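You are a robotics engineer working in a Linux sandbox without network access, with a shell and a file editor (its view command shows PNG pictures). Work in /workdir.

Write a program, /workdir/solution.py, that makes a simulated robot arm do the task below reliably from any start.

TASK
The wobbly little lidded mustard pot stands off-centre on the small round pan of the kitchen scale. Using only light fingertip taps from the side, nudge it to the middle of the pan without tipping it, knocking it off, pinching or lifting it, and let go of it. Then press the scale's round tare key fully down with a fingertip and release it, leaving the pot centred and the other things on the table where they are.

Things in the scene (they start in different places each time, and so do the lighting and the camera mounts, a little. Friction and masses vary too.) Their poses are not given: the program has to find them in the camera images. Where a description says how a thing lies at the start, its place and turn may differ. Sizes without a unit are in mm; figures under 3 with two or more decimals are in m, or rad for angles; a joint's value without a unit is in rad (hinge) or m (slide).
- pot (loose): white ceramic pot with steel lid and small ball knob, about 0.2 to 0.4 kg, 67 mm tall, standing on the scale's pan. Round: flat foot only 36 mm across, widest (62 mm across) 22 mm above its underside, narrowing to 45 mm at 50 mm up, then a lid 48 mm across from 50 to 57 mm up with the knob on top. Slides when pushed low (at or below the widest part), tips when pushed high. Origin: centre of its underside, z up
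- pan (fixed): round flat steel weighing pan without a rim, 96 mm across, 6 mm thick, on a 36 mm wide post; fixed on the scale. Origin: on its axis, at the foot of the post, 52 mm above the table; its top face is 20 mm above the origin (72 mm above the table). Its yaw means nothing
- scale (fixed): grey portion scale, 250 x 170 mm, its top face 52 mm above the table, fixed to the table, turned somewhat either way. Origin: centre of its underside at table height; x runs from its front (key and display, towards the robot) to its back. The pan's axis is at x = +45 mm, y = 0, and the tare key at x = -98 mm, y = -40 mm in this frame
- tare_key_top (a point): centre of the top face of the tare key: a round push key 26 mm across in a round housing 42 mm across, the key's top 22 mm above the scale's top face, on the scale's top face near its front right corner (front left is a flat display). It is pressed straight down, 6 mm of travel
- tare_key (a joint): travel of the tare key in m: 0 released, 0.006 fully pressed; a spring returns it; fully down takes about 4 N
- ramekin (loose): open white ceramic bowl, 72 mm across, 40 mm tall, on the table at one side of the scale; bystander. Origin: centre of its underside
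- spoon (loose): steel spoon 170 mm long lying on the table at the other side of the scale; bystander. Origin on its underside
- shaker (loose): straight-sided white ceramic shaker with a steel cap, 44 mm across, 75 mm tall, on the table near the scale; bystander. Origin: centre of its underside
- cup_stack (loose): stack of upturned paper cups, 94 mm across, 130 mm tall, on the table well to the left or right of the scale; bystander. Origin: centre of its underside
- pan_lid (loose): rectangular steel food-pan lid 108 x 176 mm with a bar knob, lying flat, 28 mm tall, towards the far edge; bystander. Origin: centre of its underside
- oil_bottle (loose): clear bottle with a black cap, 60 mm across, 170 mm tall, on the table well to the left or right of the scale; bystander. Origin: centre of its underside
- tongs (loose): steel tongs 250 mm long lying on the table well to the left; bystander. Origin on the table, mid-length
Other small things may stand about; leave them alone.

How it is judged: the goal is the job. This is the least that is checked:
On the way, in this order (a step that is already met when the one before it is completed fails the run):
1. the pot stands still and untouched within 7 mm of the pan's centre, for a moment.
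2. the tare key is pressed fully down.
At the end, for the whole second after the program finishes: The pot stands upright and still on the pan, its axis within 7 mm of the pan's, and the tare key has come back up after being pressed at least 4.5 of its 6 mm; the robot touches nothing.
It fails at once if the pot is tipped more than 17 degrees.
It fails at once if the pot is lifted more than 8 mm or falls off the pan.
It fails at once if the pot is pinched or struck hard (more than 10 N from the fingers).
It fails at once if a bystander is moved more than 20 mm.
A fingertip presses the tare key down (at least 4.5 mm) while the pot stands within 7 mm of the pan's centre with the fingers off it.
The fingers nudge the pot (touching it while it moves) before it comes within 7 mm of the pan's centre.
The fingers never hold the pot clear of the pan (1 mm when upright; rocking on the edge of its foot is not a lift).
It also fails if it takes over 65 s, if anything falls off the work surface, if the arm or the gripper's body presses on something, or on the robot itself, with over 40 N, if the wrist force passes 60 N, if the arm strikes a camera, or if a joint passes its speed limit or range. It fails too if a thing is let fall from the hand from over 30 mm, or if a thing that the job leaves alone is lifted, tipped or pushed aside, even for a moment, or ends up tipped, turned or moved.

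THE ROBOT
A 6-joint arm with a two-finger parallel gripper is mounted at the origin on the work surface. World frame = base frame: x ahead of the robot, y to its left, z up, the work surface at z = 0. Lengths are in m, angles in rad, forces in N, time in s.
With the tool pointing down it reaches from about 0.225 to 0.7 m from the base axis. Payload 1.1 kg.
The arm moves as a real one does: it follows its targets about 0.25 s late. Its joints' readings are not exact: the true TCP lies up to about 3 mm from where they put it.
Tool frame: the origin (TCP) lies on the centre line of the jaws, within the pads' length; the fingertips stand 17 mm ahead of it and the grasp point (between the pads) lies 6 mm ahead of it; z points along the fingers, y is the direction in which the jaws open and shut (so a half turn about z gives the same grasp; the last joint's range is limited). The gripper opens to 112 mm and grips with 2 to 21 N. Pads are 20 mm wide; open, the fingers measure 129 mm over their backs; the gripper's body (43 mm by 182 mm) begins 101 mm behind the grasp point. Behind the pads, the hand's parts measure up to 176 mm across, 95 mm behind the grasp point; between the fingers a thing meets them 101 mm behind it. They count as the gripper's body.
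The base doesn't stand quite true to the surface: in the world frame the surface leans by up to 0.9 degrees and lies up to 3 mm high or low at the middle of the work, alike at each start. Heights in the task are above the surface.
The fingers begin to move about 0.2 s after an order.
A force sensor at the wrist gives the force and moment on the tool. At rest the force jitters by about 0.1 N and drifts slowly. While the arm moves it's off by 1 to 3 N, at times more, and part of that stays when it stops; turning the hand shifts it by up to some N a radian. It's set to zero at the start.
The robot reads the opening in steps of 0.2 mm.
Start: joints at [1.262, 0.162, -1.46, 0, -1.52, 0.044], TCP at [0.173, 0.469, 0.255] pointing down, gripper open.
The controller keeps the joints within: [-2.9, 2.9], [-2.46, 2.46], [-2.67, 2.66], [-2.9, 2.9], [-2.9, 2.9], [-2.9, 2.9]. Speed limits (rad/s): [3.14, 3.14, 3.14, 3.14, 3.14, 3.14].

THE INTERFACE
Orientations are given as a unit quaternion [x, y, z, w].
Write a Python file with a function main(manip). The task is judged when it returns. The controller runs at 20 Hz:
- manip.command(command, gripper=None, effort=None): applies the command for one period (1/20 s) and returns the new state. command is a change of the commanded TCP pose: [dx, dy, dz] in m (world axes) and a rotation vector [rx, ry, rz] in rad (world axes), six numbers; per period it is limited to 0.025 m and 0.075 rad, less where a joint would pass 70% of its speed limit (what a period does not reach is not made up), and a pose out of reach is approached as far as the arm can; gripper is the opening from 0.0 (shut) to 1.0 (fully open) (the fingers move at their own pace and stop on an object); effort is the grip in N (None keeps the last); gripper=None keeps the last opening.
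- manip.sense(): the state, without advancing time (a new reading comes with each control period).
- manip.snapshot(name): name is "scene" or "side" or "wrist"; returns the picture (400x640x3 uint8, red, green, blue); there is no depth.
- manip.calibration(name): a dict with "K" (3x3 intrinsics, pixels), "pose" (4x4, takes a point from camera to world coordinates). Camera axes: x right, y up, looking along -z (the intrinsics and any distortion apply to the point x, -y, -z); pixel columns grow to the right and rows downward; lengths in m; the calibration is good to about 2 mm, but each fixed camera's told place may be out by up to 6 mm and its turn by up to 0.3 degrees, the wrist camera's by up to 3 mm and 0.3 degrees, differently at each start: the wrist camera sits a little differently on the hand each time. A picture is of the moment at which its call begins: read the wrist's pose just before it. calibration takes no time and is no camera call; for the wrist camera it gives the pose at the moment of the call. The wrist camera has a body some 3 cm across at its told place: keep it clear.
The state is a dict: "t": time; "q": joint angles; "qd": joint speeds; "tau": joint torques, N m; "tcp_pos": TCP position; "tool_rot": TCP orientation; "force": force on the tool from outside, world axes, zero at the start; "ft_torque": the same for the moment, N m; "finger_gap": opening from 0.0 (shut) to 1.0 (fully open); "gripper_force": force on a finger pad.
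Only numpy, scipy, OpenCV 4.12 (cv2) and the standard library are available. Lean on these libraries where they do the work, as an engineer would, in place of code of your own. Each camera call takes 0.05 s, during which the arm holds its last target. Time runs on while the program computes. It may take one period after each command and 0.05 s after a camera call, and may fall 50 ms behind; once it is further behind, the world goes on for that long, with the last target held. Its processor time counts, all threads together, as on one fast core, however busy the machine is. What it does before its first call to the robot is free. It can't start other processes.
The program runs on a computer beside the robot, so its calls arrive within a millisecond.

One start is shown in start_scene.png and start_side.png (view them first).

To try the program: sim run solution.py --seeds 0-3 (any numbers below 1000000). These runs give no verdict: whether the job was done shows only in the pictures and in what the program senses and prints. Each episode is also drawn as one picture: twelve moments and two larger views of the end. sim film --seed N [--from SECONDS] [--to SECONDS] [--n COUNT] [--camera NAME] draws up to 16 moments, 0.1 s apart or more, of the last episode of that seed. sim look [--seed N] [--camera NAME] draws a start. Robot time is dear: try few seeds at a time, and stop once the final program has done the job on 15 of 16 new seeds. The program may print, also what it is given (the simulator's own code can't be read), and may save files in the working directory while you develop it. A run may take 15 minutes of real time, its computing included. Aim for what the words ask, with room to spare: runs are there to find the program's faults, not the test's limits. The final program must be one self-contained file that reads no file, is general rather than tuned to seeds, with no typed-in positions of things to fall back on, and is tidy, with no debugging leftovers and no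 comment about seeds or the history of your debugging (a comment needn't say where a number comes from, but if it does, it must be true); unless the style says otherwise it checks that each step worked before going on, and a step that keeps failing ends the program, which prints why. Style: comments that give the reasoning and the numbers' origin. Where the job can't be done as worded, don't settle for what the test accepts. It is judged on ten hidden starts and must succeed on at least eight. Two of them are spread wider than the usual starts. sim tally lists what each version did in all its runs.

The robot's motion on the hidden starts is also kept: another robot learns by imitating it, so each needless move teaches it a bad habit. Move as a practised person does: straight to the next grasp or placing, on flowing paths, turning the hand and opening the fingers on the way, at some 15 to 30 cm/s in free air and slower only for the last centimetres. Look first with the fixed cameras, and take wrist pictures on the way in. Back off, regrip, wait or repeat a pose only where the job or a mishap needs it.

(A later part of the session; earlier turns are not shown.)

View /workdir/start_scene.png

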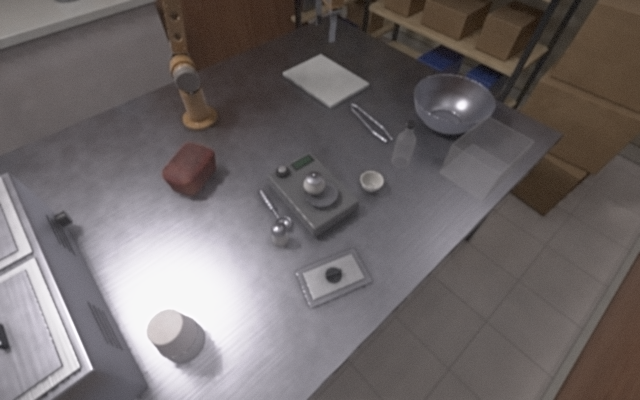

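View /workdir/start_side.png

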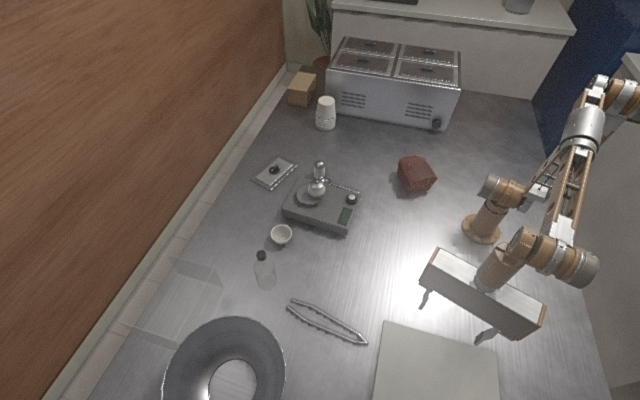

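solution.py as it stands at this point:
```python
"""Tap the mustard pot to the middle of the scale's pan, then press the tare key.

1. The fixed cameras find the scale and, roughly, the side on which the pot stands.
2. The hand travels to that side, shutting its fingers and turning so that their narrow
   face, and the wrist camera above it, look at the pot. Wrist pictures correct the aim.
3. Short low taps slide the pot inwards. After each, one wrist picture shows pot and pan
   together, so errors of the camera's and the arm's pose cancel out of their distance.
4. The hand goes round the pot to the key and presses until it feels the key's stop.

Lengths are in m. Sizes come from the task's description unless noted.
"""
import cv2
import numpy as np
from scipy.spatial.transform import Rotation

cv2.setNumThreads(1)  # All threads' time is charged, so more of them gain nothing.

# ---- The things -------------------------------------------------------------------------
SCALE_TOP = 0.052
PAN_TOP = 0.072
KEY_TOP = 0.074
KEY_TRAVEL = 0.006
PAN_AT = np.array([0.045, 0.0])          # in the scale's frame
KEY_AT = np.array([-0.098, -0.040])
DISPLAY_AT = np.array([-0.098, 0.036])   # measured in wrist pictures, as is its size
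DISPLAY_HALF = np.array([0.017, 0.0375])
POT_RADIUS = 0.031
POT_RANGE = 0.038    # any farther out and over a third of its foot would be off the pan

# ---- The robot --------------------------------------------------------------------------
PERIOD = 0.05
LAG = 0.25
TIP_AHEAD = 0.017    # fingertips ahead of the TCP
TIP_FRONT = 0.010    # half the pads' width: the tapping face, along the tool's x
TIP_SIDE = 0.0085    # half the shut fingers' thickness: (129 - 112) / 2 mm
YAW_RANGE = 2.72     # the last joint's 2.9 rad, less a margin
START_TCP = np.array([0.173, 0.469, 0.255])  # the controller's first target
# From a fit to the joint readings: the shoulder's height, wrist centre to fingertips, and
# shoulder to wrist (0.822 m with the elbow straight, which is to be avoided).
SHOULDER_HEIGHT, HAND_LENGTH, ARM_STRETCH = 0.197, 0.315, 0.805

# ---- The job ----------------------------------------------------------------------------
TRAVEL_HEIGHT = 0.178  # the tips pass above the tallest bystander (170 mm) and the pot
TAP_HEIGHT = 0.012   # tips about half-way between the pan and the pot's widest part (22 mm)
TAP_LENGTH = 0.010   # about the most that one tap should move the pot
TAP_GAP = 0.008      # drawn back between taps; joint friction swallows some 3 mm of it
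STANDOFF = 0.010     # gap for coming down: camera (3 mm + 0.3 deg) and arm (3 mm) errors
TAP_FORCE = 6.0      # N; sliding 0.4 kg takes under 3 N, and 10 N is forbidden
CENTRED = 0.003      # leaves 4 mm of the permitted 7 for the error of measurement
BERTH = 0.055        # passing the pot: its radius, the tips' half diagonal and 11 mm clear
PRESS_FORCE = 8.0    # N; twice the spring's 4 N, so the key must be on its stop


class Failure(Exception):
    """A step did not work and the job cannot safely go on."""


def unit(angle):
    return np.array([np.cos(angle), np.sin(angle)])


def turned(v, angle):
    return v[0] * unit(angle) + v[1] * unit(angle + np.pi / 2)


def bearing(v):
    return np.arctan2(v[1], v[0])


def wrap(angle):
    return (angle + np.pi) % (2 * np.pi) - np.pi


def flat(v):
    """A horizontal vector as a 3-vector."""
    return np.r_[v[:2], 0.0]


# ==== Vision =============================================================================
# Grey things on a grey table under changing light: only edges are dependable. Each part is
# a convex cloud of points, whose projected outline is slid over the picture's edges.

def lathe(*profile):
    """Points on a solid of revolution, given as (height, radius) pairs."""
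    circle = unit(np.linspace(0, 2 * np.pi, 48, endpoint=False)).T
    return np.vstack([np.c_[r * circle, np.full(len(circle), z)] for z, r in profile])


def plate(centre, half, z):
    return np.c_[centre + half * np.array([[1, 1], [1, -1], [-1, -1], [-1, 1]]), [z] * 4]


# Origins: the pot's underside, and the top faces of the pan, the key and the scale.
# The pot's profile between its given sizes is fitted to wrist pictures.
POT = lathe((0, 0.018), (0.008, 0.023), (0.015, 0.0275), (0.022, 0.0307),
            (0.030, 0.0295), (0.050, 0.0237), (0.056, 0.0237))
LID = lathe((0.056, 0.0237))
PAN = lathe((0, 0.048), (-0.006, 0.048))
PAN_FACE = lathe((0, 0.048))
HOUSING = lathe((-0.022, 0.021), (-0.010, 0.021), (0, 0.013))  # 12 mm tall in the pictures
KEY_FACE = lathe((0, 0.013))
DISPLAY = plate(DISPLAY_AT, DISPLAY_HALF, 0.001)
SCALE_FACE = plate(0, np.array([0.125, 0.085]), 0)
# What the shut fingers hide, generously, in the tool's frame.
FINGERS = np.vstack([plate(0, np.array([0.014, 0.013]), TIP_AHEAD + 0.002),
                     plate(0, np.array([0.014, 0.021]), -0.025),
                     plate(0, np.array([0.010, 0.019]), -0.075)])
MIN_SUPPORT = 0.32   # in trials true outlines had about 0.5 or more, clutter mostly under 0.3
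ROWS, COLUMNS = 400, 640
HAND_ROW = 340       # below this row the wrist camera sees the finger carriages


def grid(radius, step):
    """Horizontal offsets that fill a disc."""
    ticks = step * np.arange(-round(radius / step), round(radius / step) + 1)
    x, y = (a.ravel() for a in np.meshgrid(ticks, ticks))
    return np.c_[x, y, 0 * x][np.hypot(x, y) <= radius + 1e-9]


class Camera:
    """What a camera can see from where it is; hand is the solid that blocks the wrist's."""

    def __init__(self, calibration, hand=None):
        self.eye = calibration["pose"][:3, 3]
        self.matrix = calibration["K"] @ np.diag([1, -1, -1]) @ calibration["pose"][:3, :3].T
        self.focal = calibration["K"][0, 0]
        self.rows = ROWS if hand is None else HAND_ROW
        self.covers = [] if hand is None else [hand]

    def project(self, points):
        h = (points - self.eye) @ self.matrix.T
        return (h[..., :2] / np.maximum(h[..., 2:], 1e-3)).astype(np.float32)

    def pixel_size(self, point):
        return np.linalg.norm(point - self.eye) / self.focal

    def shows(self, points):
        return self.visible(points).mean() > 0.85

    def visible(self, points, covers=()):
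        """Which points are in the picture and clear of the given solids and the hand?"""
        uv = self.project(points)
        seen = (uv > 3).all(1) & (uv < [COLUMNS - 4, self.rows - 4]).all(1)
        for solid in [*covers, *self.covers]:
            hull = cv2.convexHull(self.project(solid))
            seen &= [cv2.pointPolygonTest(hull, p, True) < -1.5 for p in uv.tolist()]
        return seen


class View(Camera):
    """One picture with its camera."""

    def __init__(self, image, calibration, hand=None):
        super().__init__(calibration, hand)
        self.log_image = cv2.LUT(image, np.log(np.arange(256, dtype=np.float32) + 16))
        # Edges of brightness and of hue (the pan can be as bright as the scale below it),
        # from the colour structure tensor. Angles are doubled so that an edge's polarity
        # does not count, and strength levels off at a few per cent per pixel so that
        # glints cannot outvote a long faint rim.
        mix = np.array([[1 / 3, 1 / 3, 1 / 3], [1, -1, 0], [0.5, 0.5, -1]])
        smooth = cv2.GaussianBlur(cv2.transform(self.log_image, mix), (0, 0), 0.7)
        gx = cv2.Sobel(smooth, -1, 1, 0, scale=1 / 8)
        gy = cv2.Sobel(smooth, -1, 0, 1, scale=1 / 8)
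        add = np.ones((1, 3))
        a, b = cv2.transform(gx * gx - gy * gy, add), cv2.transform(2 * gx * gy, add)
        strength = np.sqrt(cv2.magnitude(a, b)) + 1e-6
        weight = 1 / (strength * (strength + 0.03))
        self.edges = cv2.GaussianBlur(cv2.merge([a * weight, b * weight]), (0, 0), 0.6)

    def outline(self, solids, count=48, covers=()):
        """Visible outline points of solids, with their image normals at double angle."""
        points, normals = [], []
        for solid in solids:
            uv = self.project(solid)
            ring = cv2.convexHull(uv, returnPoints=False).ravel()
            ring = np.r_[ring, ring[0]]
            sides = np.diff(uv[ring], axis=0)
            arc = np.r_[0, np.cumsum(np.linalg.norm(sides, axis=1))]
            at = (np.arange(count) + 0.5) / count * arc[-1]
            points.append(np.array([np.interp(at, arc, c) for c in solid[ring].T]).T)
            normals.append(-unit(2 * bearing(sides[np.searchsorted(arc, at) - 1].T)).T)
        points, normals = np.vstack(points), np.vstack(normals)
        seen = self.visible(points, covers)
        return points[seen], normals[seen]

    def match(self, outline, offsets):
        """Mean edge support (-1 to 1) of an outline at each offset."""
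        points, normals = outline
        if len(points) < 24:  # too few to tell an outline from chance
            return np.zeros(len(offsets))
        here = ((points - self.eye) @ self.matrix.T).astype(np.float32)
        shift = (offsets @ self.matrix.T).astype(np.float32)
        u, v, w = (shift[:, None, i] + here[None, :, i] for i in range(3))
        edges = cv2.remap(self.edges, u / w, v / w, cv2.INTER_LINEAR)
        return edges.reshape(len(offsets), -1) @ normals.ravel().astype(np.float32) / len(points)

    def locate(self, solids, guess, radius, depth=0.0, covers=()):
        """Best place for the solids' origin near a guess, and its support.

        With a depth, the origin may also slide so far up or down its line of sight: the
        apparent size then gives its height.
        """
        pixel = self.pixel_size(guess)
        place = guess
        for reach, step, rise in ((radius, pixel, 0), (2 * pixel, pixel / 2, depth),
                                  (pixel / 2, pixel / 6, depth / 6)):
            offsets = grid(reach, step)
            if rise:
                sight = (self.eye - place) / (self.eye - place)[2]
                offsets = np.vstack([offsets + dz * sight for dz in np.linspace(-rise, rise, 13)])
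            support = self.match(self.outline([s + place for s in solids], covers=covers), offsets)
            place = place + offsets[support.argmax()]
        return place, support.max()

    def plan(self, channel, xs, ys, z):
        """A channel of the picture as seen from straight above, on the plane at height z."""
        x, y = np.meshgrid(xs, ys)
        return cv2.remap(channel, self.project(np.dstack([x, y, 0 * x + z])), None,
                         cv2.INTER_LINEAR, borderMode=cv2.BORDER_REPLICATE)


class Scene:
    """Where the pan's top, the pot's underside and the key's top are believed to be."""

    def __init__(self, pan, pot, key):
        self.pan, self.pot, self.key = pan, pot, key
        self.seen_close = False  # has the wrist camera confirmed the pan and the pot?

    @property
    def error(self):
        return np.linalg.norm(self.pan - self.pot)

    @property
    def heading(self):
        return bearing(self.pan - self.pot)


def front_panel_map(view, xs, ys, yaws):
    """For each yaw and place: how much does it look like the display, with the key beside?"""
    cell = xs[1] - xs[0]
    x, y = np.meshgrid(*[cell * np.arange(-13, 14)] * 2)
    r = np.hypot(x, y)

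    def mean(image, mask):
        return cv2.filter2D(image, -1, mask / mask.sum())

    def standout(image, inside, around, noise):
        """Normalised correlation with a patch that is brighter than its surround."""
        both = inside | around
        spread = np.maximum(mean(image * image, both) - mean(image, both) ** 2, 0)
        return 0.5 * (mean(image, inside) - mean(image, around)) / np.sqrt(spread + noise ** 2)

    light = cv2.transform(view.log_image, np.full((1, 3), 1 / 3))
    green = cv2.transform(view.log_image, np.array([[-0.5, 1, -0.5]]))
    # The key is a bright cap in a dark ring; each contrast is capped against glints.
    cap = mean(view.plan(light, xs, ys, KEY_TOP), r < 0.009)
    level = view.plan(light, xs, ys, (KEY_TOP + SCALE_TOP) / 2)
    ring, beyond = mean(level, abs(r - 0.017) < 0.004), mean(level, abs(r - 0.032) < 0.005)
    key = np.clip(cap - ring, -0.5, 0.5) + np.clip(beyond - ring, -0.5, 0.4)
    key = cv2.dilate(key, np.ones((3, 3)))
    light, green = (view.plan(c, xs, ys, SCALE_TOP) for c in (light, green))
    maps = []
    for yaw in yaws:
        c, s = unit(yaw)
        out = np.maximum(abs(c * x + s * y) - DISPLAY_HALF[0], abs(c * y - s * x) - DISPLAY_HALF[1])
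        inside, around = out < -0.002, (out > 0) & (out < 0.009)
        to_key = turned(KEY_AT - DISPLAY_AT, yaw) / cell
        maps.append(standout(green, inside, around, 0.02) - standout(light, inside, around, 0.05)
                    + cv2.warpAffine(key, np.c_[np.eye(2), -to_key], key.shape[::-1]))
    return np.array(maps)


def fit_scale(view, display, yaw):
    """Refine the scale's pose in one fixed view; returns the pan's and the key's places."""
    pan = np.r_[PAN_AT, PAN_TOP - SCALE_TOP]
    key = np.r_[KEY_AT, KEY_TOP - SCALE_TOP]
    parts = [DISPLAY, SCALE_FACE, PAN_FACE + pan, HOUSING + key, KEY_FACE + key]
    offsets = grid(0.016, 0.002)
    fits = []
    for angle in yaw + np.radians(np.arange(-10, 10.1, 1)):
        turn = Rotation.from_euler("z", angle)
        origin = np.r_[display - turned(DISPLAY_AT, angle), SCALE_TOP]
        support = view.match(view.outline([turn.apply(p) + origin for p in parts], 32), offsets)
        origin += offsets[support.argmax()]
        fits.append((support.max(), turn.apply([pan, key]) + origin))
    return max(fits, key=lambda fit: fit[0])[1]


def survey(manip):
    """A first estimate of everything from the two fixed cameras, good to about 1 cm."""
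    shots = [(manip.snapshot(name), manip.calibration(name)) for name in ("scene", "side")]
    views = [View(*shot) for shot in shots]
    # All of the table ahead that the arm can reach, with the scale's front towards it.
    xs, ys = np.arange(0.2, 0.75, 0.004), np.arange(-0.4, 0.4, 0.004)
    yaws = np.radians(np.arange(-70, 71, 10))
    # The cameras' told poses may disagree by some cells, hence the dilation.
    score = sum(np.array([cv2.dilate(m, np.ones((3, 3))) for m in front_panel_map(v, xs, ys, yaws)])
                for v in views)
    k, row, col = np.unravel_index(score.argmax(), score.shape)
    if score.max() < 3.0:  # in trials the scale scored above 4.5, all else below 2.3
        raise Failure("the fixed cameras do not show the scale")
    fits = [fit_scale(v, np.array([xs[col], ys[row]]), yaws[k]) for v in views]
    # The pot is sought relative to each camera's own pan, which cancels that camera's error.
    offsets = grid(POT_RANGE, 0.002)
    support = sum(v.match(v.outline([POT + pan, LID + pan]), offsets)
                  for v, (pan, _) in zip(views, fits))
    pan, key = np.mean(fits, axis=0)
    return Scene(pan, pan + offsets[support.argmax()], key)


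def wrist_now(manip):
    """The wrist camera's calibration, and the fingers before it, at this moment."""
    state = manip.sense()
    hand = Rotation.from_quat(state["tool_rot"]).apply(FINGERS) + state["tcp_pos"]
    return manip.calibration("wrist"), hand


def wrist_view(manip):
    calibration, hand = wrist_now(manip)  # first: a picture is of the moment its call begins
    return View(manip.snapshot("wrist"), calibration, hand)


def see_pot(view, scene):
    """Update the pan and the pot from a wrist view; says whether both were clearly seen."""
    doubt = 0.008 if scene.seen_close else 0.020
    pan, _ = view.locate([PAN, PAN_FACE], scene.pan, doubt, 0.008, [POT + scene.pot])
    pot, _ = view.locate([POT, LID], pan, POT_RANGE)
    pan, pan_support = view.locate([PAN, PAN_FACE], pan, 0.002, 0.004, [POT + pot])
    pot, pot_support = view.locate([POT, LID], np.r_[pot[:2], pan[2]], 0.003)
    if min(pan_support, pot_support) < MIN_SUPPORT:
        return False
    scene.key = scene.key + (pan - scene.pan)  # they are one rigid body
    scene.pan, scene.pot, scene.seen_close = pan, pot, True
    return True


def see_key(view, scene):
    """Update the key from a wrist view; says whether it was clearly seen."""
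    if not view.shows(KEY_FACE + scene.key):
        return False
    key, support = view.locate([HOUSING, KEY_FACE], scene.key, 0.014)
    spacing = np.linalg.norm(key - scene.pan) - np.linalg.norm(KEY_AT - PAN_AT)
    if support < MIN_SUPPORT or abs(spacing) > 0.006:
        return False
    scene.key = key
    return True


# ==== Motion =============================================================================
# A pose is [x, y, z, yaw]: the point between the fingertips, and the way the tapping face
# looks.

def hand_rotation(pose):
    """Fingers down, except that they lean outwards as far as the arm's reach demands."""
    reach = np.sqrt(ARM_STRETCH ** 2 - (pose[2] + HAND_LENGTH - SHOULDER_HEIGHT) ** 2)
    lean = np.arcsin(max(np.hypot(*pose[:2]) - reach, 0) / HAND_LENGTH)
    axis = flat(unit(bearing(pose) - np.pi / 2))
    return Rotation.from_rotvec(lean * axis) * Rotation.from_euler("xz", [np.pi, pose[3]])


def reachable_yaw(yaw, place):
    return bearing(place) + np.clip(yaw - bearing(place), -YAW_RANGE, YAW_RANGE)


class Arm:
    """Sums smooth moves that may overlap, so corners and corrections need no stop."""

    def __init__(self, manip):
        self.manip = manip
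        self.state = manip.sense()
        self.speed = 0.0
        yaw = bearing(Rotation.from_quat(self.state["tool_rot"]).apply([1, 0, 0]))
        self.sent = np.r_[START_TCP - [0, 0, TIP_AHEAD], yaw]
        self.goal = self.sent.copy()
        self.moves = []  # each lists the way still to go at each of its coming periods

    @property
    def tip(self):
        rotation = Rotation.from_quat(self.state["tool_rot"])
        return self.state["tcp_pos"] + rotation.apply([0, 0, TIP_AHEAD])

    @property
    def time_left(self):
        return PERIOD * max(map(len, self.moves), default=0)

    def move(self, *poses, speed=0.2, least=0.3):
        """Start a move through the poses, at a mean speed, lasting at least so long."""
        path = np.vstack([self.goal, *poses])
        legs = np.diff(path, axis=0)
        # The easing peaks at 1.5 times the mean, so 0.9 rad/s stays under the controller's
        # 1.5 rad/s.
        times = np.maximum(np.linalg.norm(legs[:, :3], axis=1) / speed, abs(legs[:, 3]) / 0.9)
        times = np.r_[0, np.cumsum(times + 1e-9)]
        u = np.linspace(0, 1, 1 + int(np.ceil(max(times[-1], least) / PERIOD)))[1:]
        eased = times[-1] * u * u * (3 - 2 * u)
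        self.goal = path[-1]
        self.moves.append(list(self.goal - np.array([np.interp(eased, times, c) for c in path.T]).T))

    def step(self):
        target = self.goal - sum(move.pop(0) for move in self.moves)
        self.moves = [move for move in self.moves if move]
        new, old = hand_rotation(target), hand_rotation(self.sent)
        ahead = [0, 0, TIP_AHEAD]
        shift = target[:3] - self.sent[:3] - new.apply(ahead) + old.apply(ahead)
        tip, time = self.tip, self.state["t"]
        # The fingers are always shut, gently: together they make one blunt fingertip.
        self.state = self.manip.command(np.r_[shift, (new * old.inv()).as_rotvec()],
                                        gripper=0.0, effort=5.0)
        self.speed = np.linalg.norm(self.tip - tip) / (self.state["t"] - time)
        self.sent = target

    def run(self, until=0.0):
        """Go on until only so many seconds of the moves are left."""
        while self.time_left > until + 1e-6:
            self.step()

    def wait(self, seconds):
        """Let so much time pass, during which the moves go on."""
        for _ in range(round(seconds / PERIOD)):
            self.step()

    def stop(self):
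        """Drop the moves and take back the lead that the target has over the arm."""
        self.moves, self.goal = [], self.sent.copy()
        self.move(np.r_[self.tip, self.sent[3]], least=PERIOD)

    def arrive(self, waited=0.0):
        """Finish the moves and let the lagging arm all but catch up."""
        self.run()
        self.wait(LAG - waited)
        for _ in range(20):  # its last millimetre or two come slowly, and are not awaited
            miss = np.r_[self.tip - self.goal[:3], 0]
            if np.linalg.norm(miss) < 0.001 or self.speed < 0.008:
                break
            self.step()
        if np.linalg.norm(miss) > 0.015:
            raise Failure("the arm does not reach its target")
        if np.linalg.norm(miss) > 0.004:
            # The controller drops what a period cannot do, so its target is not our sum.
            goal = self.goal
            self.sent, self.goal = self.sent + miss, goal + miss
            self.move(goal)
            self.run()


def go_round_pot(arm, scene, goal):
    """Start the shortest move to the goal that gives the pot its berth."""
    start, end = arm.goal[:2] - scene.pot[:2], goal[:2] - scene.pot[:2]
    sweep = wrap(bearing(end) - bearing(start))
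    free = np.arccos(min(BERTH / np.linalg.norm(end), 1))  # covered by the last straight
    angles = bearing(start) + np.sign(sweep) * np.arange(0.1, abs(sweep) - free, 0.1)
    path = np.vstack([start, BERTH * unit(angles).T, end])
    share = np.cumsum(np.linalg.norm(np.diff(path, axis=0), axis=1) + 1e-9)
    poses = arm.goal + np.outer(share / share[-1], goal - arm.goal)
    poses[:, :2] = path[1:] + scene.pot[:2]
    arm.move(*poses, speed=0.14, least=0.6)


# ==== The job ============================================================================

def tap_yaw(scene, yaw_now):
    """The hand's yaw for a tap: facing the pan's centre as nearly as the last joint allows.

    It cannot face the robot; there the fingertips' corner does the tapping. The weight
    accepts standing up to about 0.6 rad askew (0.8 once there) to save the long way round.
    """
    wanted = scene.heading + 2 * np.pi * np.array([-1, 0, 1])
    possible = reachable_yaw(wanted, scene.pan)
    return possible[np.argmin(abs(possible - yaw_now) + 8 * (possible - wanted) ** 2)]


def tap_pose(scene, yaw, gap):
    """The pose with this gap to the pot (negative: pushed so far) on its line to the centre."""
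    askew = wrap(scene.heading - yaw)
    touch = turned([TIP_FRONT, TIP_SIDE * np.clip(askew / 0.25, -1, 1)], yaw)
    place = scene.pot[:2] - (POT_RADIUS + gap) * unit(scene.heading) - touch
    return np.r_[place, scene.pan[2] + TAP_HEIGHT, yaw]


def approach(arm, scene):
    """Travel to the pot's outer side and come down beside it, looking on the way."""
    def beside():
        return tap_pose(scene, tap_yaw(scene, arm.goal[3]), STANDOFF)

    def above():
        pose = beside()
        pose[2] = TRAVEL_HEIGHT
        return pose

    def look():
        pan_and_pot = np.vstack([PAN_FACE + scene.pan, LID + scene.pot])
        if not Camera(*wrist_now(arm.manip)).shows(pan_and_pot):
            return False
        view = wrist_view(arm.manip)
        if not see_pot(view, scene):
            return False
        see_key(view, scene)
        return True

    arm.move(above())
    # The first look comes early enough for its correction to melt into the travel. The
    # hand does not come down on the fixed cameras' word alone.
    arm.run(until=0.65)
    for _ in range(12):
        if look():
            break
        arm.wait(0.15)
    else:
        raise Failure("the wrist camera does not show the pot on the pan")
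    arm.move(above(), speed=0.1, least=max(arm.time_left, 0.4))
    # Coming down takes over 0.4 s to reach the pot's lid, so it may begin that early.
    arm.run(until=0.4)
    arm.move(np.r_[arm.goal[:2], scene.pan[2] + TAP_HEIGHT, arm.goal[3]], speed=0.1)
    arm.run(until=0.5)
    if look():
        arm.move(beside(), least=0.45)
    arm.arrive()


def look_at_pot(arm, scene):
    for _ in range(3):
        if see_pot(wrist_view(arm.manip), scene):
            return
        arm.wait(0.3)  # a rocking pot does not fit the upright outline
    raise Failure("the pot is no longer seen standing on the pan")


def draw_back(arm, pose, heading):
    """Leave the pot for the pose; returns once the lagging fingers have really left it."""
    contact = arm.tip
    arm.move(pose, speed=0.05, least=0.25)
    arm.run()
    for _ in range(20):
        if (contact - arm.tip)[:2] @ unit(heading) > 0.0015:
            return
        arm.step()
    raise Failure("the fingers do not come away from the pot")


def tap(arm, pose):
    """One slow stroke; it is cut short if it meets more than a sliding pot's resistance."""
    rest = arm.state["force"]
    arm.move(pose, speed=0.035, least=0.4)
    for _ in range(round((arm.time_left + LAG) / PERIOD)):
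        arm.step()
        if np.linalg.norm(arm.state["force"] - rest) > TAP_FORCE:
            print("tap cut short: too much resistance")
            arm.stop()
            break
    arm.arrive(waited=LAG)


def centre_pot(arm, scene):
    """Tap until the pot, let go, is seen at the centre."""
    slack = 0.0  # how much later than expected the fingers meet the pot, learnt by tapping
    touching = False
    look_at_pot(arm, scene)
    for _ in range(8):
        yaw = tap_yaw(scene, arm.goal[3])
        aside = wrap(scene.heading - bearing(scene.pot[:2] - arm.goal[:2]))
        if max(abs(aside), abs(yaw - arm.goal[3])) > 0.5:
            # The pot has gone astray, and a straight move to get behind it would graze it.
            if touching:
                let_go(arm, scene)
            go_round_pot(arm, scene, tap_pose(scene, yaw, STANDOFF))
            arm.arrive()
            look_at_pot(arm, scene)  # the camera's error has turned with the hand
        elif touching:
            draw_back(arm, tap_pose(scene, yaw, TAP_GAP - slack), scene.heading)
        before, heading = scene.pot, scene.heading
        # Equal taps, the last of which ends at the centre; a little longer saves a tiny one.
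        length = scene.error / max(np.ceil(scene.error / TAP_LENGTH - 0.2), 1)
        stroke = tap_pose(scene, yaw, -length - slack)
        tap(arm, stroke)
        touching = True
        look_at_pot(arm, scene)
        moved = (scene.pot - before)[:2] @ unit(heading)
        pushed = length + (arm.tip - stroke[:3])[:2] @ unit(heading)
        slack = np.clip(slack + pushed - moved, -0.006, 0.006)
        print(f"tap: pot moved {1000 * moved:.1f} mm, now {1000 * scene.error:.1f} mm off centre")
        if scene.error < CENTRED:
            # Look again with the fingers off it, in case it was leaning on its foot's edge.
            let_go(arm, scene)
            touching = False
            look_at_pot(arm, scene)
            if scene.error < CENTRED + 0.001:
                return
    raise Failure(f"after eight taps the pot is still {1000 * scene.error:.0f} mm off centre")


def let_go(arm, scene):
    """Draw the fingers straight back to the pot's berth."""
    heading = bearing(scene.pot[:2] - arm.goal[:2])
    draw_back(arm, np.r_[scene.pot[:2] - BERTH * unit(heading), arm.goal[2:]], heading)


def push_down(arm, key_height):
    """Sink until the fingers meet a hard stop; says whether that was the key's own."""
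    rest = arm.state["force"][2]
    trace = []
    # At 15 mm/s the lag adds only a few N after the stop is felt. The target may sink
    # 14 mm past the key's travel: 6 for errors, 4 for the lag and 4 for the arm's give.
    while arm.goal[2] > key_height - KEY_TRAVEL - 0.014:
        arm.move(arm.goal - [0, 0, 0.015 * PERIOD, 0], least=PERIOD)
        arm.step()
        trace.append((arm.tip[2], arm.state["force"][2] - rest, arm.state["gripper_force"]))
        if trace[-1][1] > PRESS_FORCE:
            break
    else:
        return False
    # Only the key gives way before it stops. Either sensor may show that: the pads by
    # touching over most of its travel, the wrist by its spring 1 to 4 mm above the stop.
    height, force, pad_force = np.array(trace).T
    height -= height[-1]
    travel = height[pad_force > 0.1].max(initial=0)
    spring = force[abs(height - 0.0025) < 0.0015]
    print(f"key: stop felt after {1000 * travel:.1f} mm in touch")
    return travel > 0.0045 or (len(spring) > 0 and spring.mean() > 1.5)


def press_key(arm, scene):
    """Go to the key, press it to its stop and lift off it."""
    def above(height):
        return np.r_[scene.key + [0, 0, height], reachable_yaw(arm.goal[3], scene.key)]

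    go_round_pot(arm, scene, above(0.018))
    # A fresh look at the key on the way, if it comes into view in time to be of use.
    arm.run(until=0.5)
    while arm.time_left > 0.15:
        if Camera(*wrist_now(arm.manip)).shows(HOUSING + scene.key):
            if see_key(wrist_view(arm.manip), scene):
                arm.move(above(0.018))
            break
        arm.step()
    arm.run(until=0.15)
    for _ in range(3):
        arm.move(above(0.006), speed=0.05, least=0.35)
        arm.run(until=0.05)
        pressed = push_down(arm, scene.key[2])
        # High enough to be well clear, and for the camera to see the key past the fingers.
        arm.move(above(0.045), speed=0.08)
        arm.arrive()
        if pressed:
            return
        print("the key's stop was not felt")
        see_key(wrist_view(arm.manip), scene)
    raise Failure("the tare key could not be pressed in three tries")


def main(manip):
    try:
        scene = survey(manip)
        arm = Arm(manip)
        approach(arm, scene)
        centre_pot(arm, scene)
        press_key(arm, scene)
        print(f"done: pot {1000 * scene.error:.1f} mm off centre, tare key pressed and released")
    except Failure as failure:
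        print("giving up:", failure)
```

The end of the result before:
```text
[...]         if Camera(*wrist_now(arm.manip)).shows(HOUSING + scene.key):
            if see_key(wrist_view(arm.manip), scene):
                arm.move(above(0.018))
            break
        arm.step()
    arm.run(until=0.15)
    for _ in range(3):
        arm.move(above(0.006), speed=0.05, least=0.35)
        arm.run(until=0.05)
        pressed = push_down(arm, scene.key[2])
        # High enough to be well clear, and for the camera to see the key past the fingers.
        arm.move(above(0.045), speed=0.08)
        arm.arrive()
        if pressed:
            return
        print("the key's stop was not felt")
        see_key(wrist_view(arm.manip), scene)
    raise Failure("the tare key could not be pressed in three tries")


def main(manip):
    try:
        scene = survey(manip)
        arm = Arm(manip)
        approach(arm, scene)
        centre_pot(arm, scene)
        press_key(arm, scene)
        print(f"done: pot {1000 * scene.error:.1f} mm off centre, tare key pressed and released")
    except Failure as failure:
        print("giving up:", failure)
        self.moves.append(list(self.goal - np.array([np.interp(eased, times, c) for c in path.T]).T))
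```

```bash
cd /workdir; python3 - <<'E'
s=open('solution.py').read()
s=s.replace("# any farther out and over a third of its foot would be off the pan","# searched for the pot: its foot meets the pan's rim at 30 mm, plus a margin")
s=s.replace('''        self.moves.append(list(self.goal - np.array([np.interp(eased, times, c) for c in path.T]).T))
''','''        targets = np.array([np.interp(eased, times, c) for c in path.T]).T
        self.moves.append(list(self.goal - targets))
''')
s=s.replace('''def flat(v):
    """A horizontal vector as a 3-vector."""
    return np.r_[v[:2], 0.0]


''','').replace("flat(unit(bearing(pose) - np.pi / 2))","np.r_[unit(bearing(pose) - np.pi / 2), 0]")
open('solution.py','w').write(s)
E
sim run solution.py --seeds 100-103; sim run solution.py --seeds 104-107
```

```text
seed 100: ran (13.68 s, 0.38 s of it while the program computed)
  peaks (forces smoothed over 0.04 s; joint_speed as a share of its limit): {'wrist_N': 11.87, 'joint_speed': 0.22}
  printed:
    tap: pot moved 7.9 mm, now 14.0 mm off centre
    tap: pot moved 5.1 mm, now 8.8 mm off centre
    tap: pot moved 7.1 mm, now 1.6 mm off centre
    key: stop felt after 6.1 mm in touch
    done: pot 1.3 mm off centre, tare key pressed and released
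seed 101: ran (15.4 s, 0.4 s of it while the program computed)
  peaks (forces smoothed over 0.04 s; joint_speed as a share of its limit): {'wrist_N': 13.28, 'joint_speed': 0.34}
  printed:
    tap: pot moved 5.3 mm, now 19.6 mm off centre
    tap: pot moved 9.8 mm, now 9.7 mm off centre
    tap: pot moved 9.2 mm, now 0.7 mm off centre
    key: stop felt after 5.8 mm in touch
    done: pot 0.8 mm off centre, tare key pressed and released
seed 102: ran (14.7 s, 0.4 s of it while the program computed)
  peaks (forces smoothed over 0.04 s; joint_speed as a share of its limit): {'wrist_N': 11.91, 'joint_speed': 0.36}
  printed:
    tap: pot moved 9.2 mm, now 16.1 mm off centre
    tap: pot moved 7.3 mm, now 8.5 mm off centre
    tap: pot moved 7.5 mm, now 1.2 mm off centre
    key: stop felt after 6.0 mm in touch
    done: pot 0.4 mm off centre, tare key pressed and released
seed 103: ran (14.53 s, 0.38 s of it while the program computed)
  peaks (forces smoothed over 0.04 s; joint_speed as a share of its limit): {'wrist_N': 12.74, 'joint_speed': 0.25}
  printed:
    tap: pot moved 8.7 mm, now 13.1 mm off centre
    tap: pot moved 5.5 mm, now 7.5 mm off centre
    tap: pot moved 6.3 mm, now 1.4 mm off centre
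    key: stop felt after 5.9 mm in touch
    done: pot 1.0 mm off centre, tare key pressed and released
seed 100 drawn, picture: /workdir/pics/film_20_100.png
seed 101 drawn, picture: /workdir/pics/film_20_101.png
seed 102 drawn, picture: /workdir/pics/film_20_102.png
seed 103 drawn, picture: /workdir/pics/film_20_103.png
4 run
seed 104: ran (14.55 s, 0.4 s of it while the program computed)
  peaks (forces smoothed over 0.04 s; joint_speed as a share of its limit): {'wrist_N': 12.32, 'joint_speed': 0.37}
  printed:
    tap: pot moved 5.0 mm, now 17.9 mm off centre
    tap: pot moved 9.0 mm, now 9.0 mm off centre
    tap: pot moved 6.3 mm, now 2.8 mm off centre
    key: stop felt after 6.0 mm in touch
    done: pot 1.2 mm off centre, tare key pressed and released
seed 105: ran (13.79 s, 0.39 s of it while the program computed)
  peaks (forces smoothed over 0.04 s; joint_speed as a share of its limit): {'wrist_N': 14.28, 'joint_speed': 0.49}
  printed:
    tap: pot moved 6.9 mm, now 15.5 mm off centre
    tap: pot moved 6.5 mm, now 8.9 mm off centre
    tap: pot moved 8.7 mm, now 0.2 mm off centre
    key: stop felt after 6.1 mm in touch
    done: pot 0.6 mm off centre, tare key pressed and released
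seed 106: ran (15.09 s, 0.39 s of it while the program computed)
  peaks (forces smoothed over 0.04 s; joint_speed as a share of its limit): {'wrist_N': 12.29, 'joint_speed': 0.22}
  printed:
    tap: pot moved 8.5 mm, now 12.5 mm off centre
    tap: pot moved 5.9 mm, now 6.5 mm off centre
    tap: pot moved 5.9 mm, now 0.4 mm off centre
    key: stop felt after 5.9 mm in touch
    done: pot 2.4 mm off centre, tare key pressed and released
seed 107: ran (12.24 s, 0.39 s of it while the program computed)
  peaks (forces smoothed over 0.04 s; joint_speed as a share of its limit): {'wrist_N': 14.73, 'joint_speed': 0.24}
  printed:
    tap: pot moved 8.8 mm, now 10.6 mm off centre
    tap: pot moved 10.6 mm, now 1.0 mm off centre
    key: stop felt after 5.7 mm in touch
    done: pot 0.8 mm off centre, tare key pressed and released
seed 104 drawn, picture: /workdir/pics/film_24_104.png
seed 105 drawn, picture: /workdir/pics/film_24_105.png
seed 106 drawn, picture: /workdir/pics/film_24_106.png
seed 107 drawn, picture: /workdir/pics/film_24_107.png
4 run
```

```bash
cd /workdir; sim film --seed 106 --from 8.4 --to 10.6 --n 12 --camera wrist; python3 -c "
import cv2,numpy as np,glob
f=sorted(glob.glob('pics/film_2[04]_10?.png'));print(f)
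ims=[cv2.resize(cv2.imread(x)[675:],None,fx=.75,fy=.75,interpolation=cv2.INTER_AREA) for x in f]
cv2.imwrite('o.png',np.vstack([np.hstack(ims[i:i+2]) for i in range(0,8,2)]))"; cp $(ls -t pics/*.png|head -1) o1.png
```

View /workdir/o1.png

View /workdir/o.png

```text
picture: /workdir/pics/part_0_106.png
['pics/film_20_100.png', 'pics/film_20_101.png', 'pics/film_20_102.png', 'pics/film_20_103.png', 'pics/film_24_104.png', 'pics/film_24_105.png', 'pics/film_24_106.png', 'pics/film_24_107.png']
```

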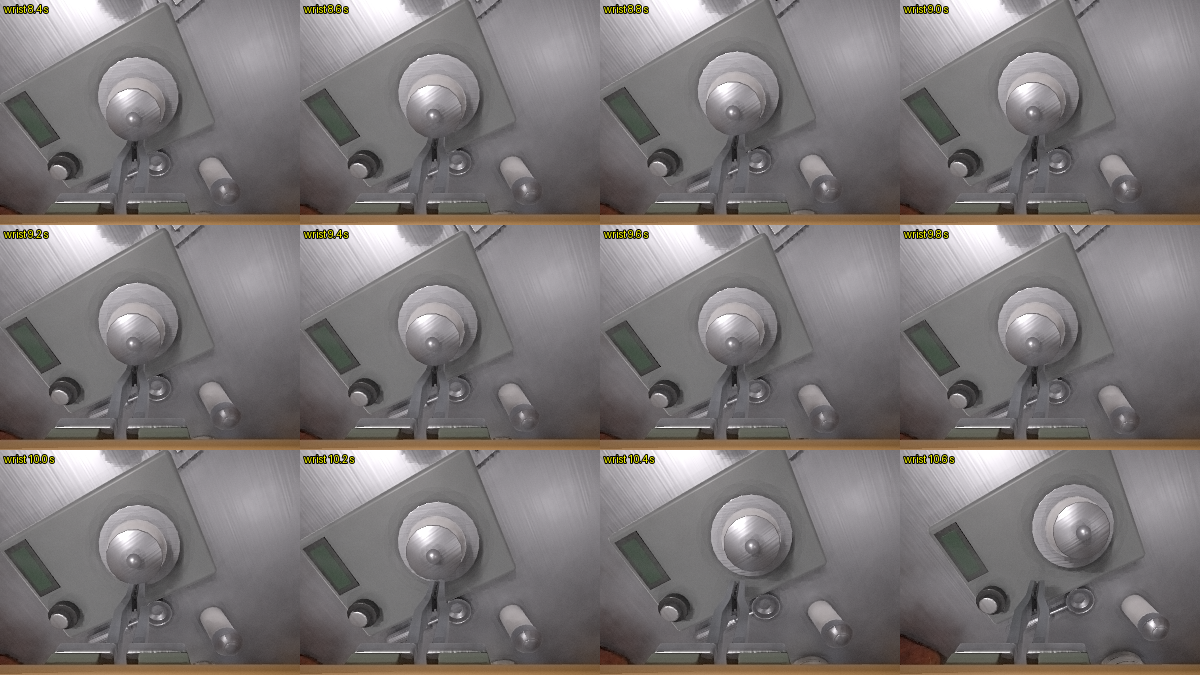

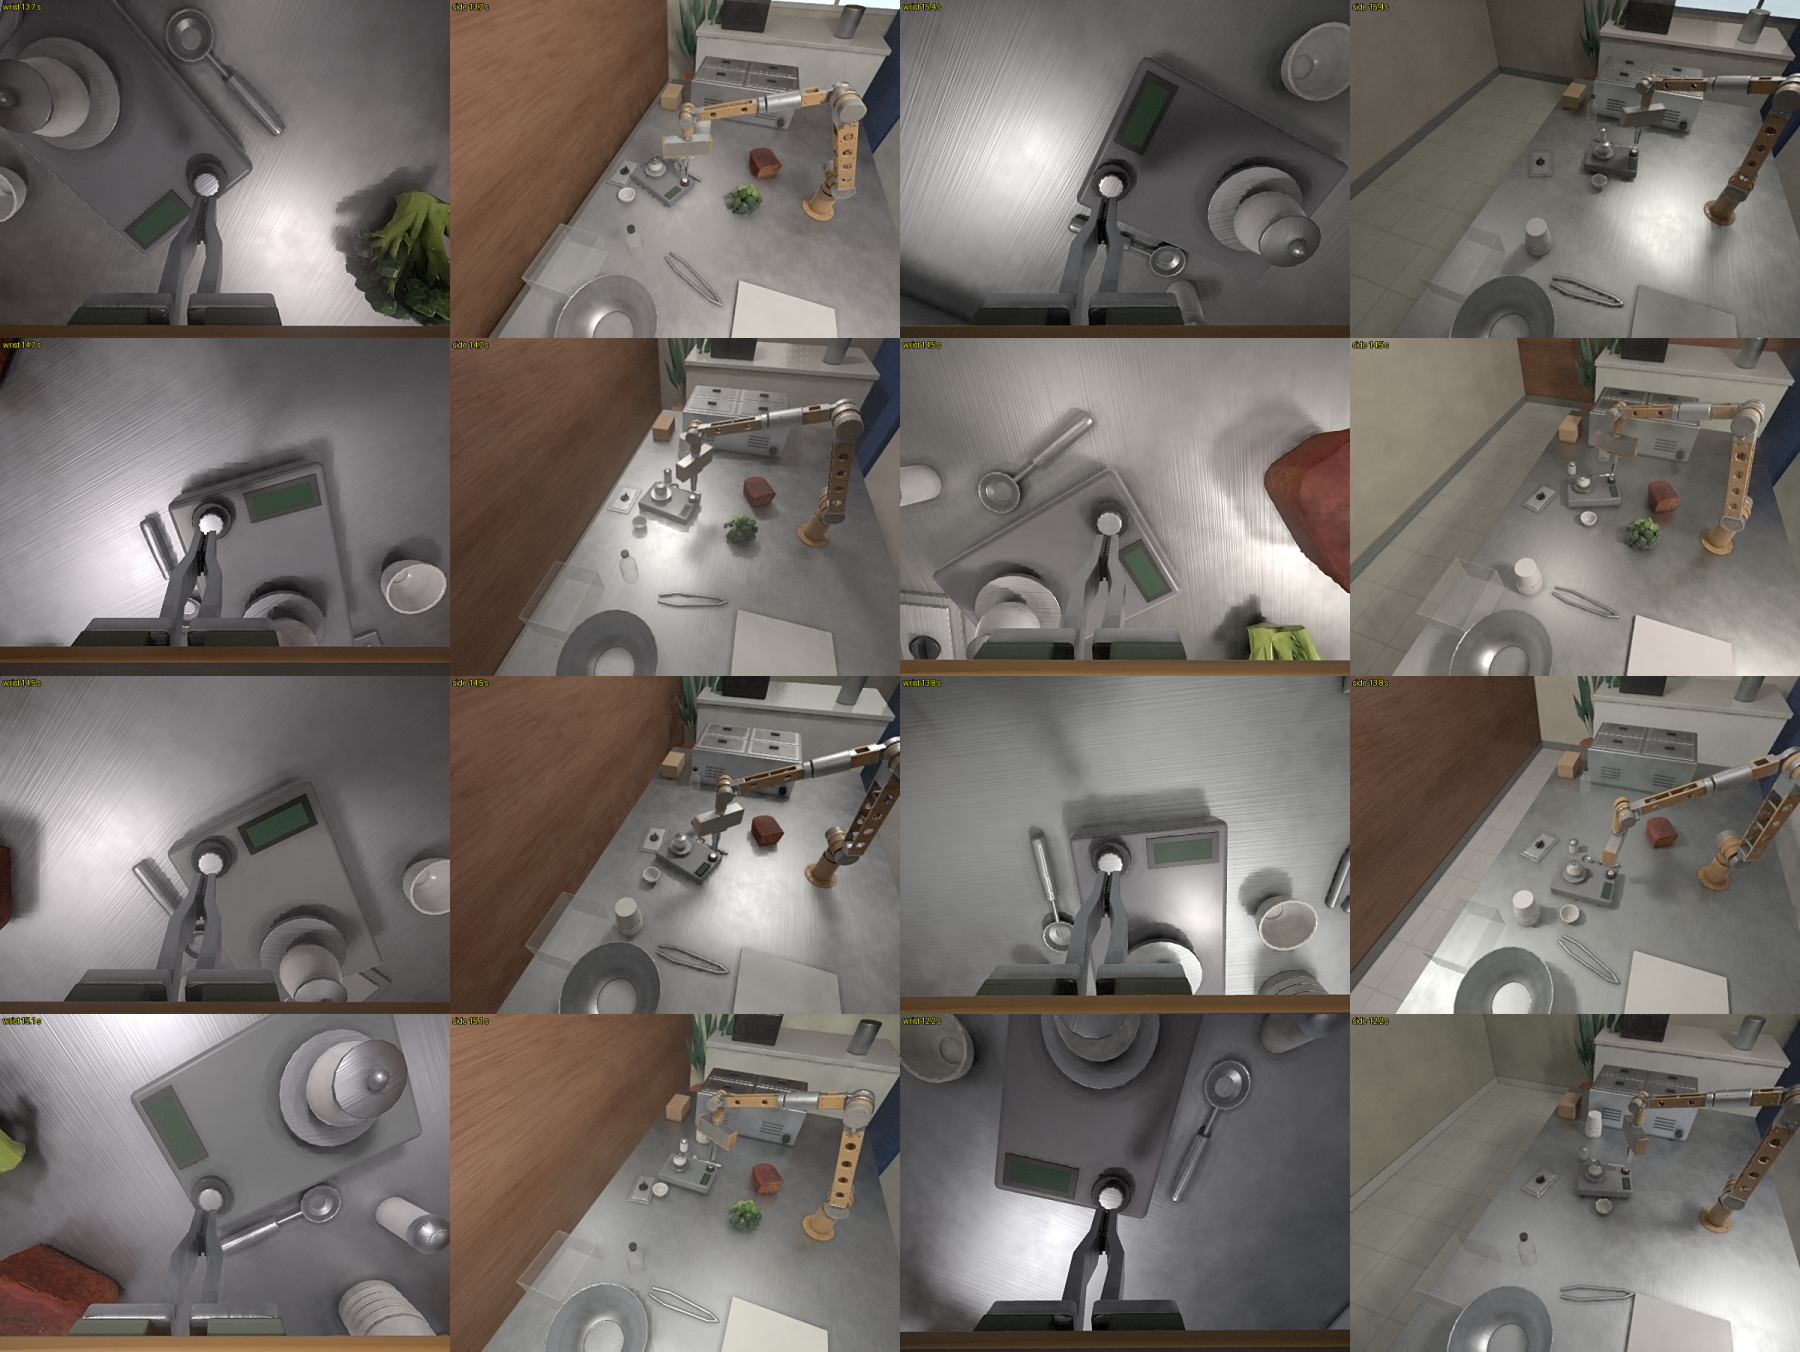

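```bash
cd /workdir; sim run solution.py --seeds 108-115; python3 -c "
import cv2,numpy as np,glob
f=[sorted(glob.glob('pics/film_*_%d.png'%s))[-1] for s in range(108,116)]
ims=[cv2.resize(cv2.imread(x)[675:],None,fx=.75,fy=.75,interpolation=cv2.INTER_AREA) for x in f]
cv2.imwrite('o.png',np.vstack([np.hstack(ims[i:i+2]) for i in range(0,8,2)]))"; sim tally
```

View /workdir/o.png

```text
seed 108: ran (16.51 s, 0.41 s of it while the program computed)
  peaks (forces smoothed over 0.04 s; joint_speed as a share of its limit): {'wrist_N': 12.06, 'joint_speed': 0.41}
  printed:
    tap: pot moved 6.8 mm, now 13.8 mm off centre
    tap: pot moved 5.7 mm, now 8.0 mm off centre
    tap: pot moved 6.5 mm, now 1.4 mm off centre
    key: stop felt after 6.2 mm in touch
    done: pot 1.1 mm off centre, tare key pressed and released
seed 109: ran (14.19 s, 0.39 s of it while the program computed)
  peaks (forces smoothed over 0.04 s; joint_speed as a share of its limit): {'wrist_N': 12.49, 'joint_speed': 0.44}
  printed:
    tap: pot moved 5.7 mm, now 17.3 mm off centre
    tap: pot moved 8.0 mm, now 9.2 mm off centre
    tap: pot moved 8.7 mm, now 0.9 mm off centre
    key: stop felt after 6.1 mm in touch
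    done: pot 0.8 mm off centre, tare key pressed and released
seed 110: ran (13.24 s, 0.39 s of it while the program computed)
  peaks (forces smoothed over 0.04 s; joint_speed as a share of its limit): {'wrist_N': 13.02, 'joint_speed': 0.29}
  printed:
    tap: pot moved 7.0 mm, now 11.0 mm off centre
    tap: pot moved 9.8 mm, now 1.4 mm off centre
    key: stop felt after 5.8 mm in touch
    done: pot 1.8 mm off centre, tare key pressed and released
seed 111: ran (14.34 s, 0.39 s of it while the program computed)
  peaks (forces smoothed over 0.04 s; joint_speed as a share of its limit): {'wrist_N': 11.21, 'joint_speed': 0.28}
  printed:
    tap: pot moved 9.0 mm, now 10.6 mm off centre
    tap: pot moved 9.6 mm, now 0.8 mm off centre
    key: stop felt after 5.7 mm in touch
    done: pot 0.7 mm off centre, tare key pressed and released
seed 112: ran (12.19 s, 0.39 s of it while the program computed)
  peaks (forces smoothed over 0.04 s; joint_speed as a share of its limit): {'wrist_N': 12.13, 'joint_speed': 0.23}
  printed:
    tap: pot moved 10.5 mm, now 10.1 mm off centre
    tap: pot moved 9.2 mm, now 1.1 mm off centre
    key: stop felt after 5.9 mm in touch
    done: pot 0.9 mm off centre, tare key pressed and released
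seed 113: ran (13.34 s, 0.39 s of it while the program computed)
  peaks (forces smoothed over 0.04 s; joint_speed as a share of its limit): {'wrist_N': 12.23, 'joint_speed': 0.26}
  printed:
    tap: pot moved 11.5 mm, now 7.1 mm off centre
    tap: pot moved 6.1 mm, now 1.3 mm off centre
    key: stop felt after 5.6 mm in touch
    done: pot 1.0 mm off centre, tare key pressed and released
seed 114: ran (15.43 s, 0.38 s of it while the program computed)
  peaks (forces smoothed over 0.04 s; joint_speed as a share of its limit): {'wrist_N': 12.83, 'joint_speed': 0.27}
  printed:
    tap: pot moved 7.1 mm, now 17.2 mm off centre
    tap: pot moved 7.8 mm, now 9.3 mm off centre
    tap: pot moved 8.8 mm, now 0.5 mm off centre
    key: stop felt after 6.2 mm in touch
    done: pot 0.6 mm off centre, tare key pressed and released
seed 115: ran (12.81 s, 0.36 s of it while the program computed)
  peaks (forces smoothed over 0.04 s; joint_speed as a share of its limit): {'wrist_N': 13.3, 'joint_speed': 0.27}
  printed:
    tap: pot moved 10.5 mm, now 8.1 mm off centre
    tap: pot moved 7.3 mm, now 1.0 mm off centre
    key: stop felt after 6.1 mm in touch
    done: pot 0.4 mm off centre, tare key pressed and released
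seed 108 drawn, picture: /workdir/pics/film_32_108.png
seed 109 drawn, picture: /workdir/pics/film_32_109.png
seed 110 drawn, picture: /workdir/pics/film_32_110.png
seed 111 drawn, picture: /workdir/pics/film_32_111.png
seed 112 drawn, picture: /workdir/pics/film_32_112.png
seed 113 drawn, picture: /workdir/pics/film_32_113.png
seed 114 drawn, picture: /workdir/pics/film_32_114.png
seed 115 drawn, picture: /workdir/pics/film_32_115.png
8 run
version 1, cap0.py: 1 runs, on seeds 0; peak wrist force 0 N, highest fall 0 mm, largest shift of a thing to be left alone 0 mm
version 2, cap0.py: 7 runs, on seeds 1-7; peak wrist force 0 N, highest fall 0 mm, largest shift of a thing to be left alone 0 mm
version 3, cap1.py: 1 runs, on seeds 3; peak wrist force 1 N, highest fall 0 mm, largest shift of a thing to be left alone 0 mm
version 4, dev.py: 1 runs, on seeds 3; peak wrist force 12 N, highest fall 0 mm, largest shift of a thing to be left alone 0 mm
version 5, dev.py: 3 runs, on seeds 0-1,7; peak wrist force 13 N, highest fall 0 mm, largest shift of a thing to be left alone 0 mm
version 6, stress.py: 1 runs, on seeds 1; peak wrist force 13 N, highest fall 0 mm, largest shift of a thing to be left alone 0 mm
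version 7, stress.py: 1 runs, on seeds 5; peak wrist force 11 N, highest fall 0 mm, largest shift of a thing to be left alone 0 mm
version 8, stress.py: 1 runs, on seeds 5; peak wrist force 13 N, highest fall 0 mm, largest shift of a thing to be left alone 0 mm
version 9, solution.py as it stands: 16 runs, on seeds 100-115; peak wrist force 15 N, highest fall 0 mm, largest shift of a thing to be left alone 0 mm
```

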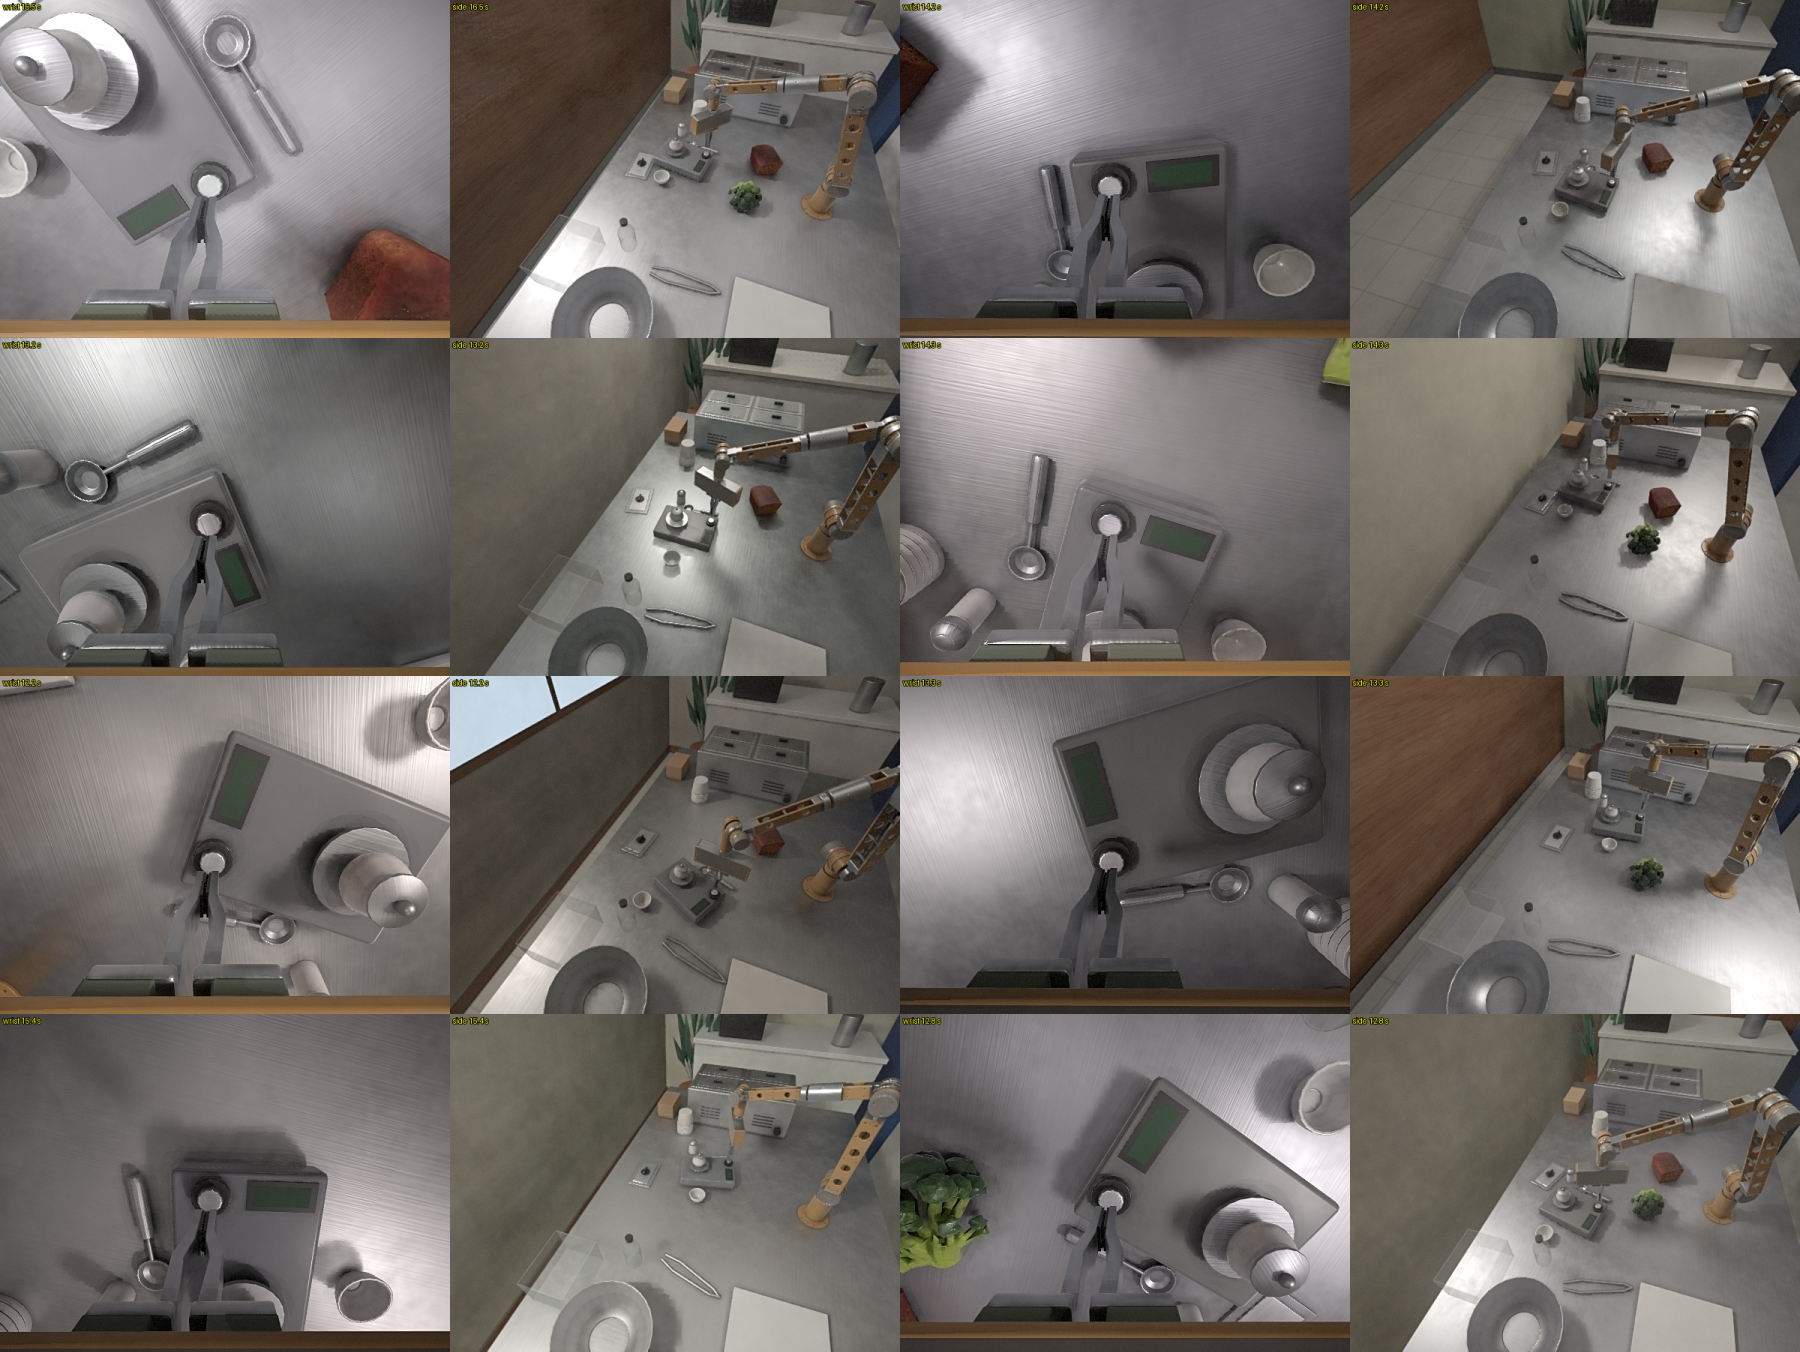

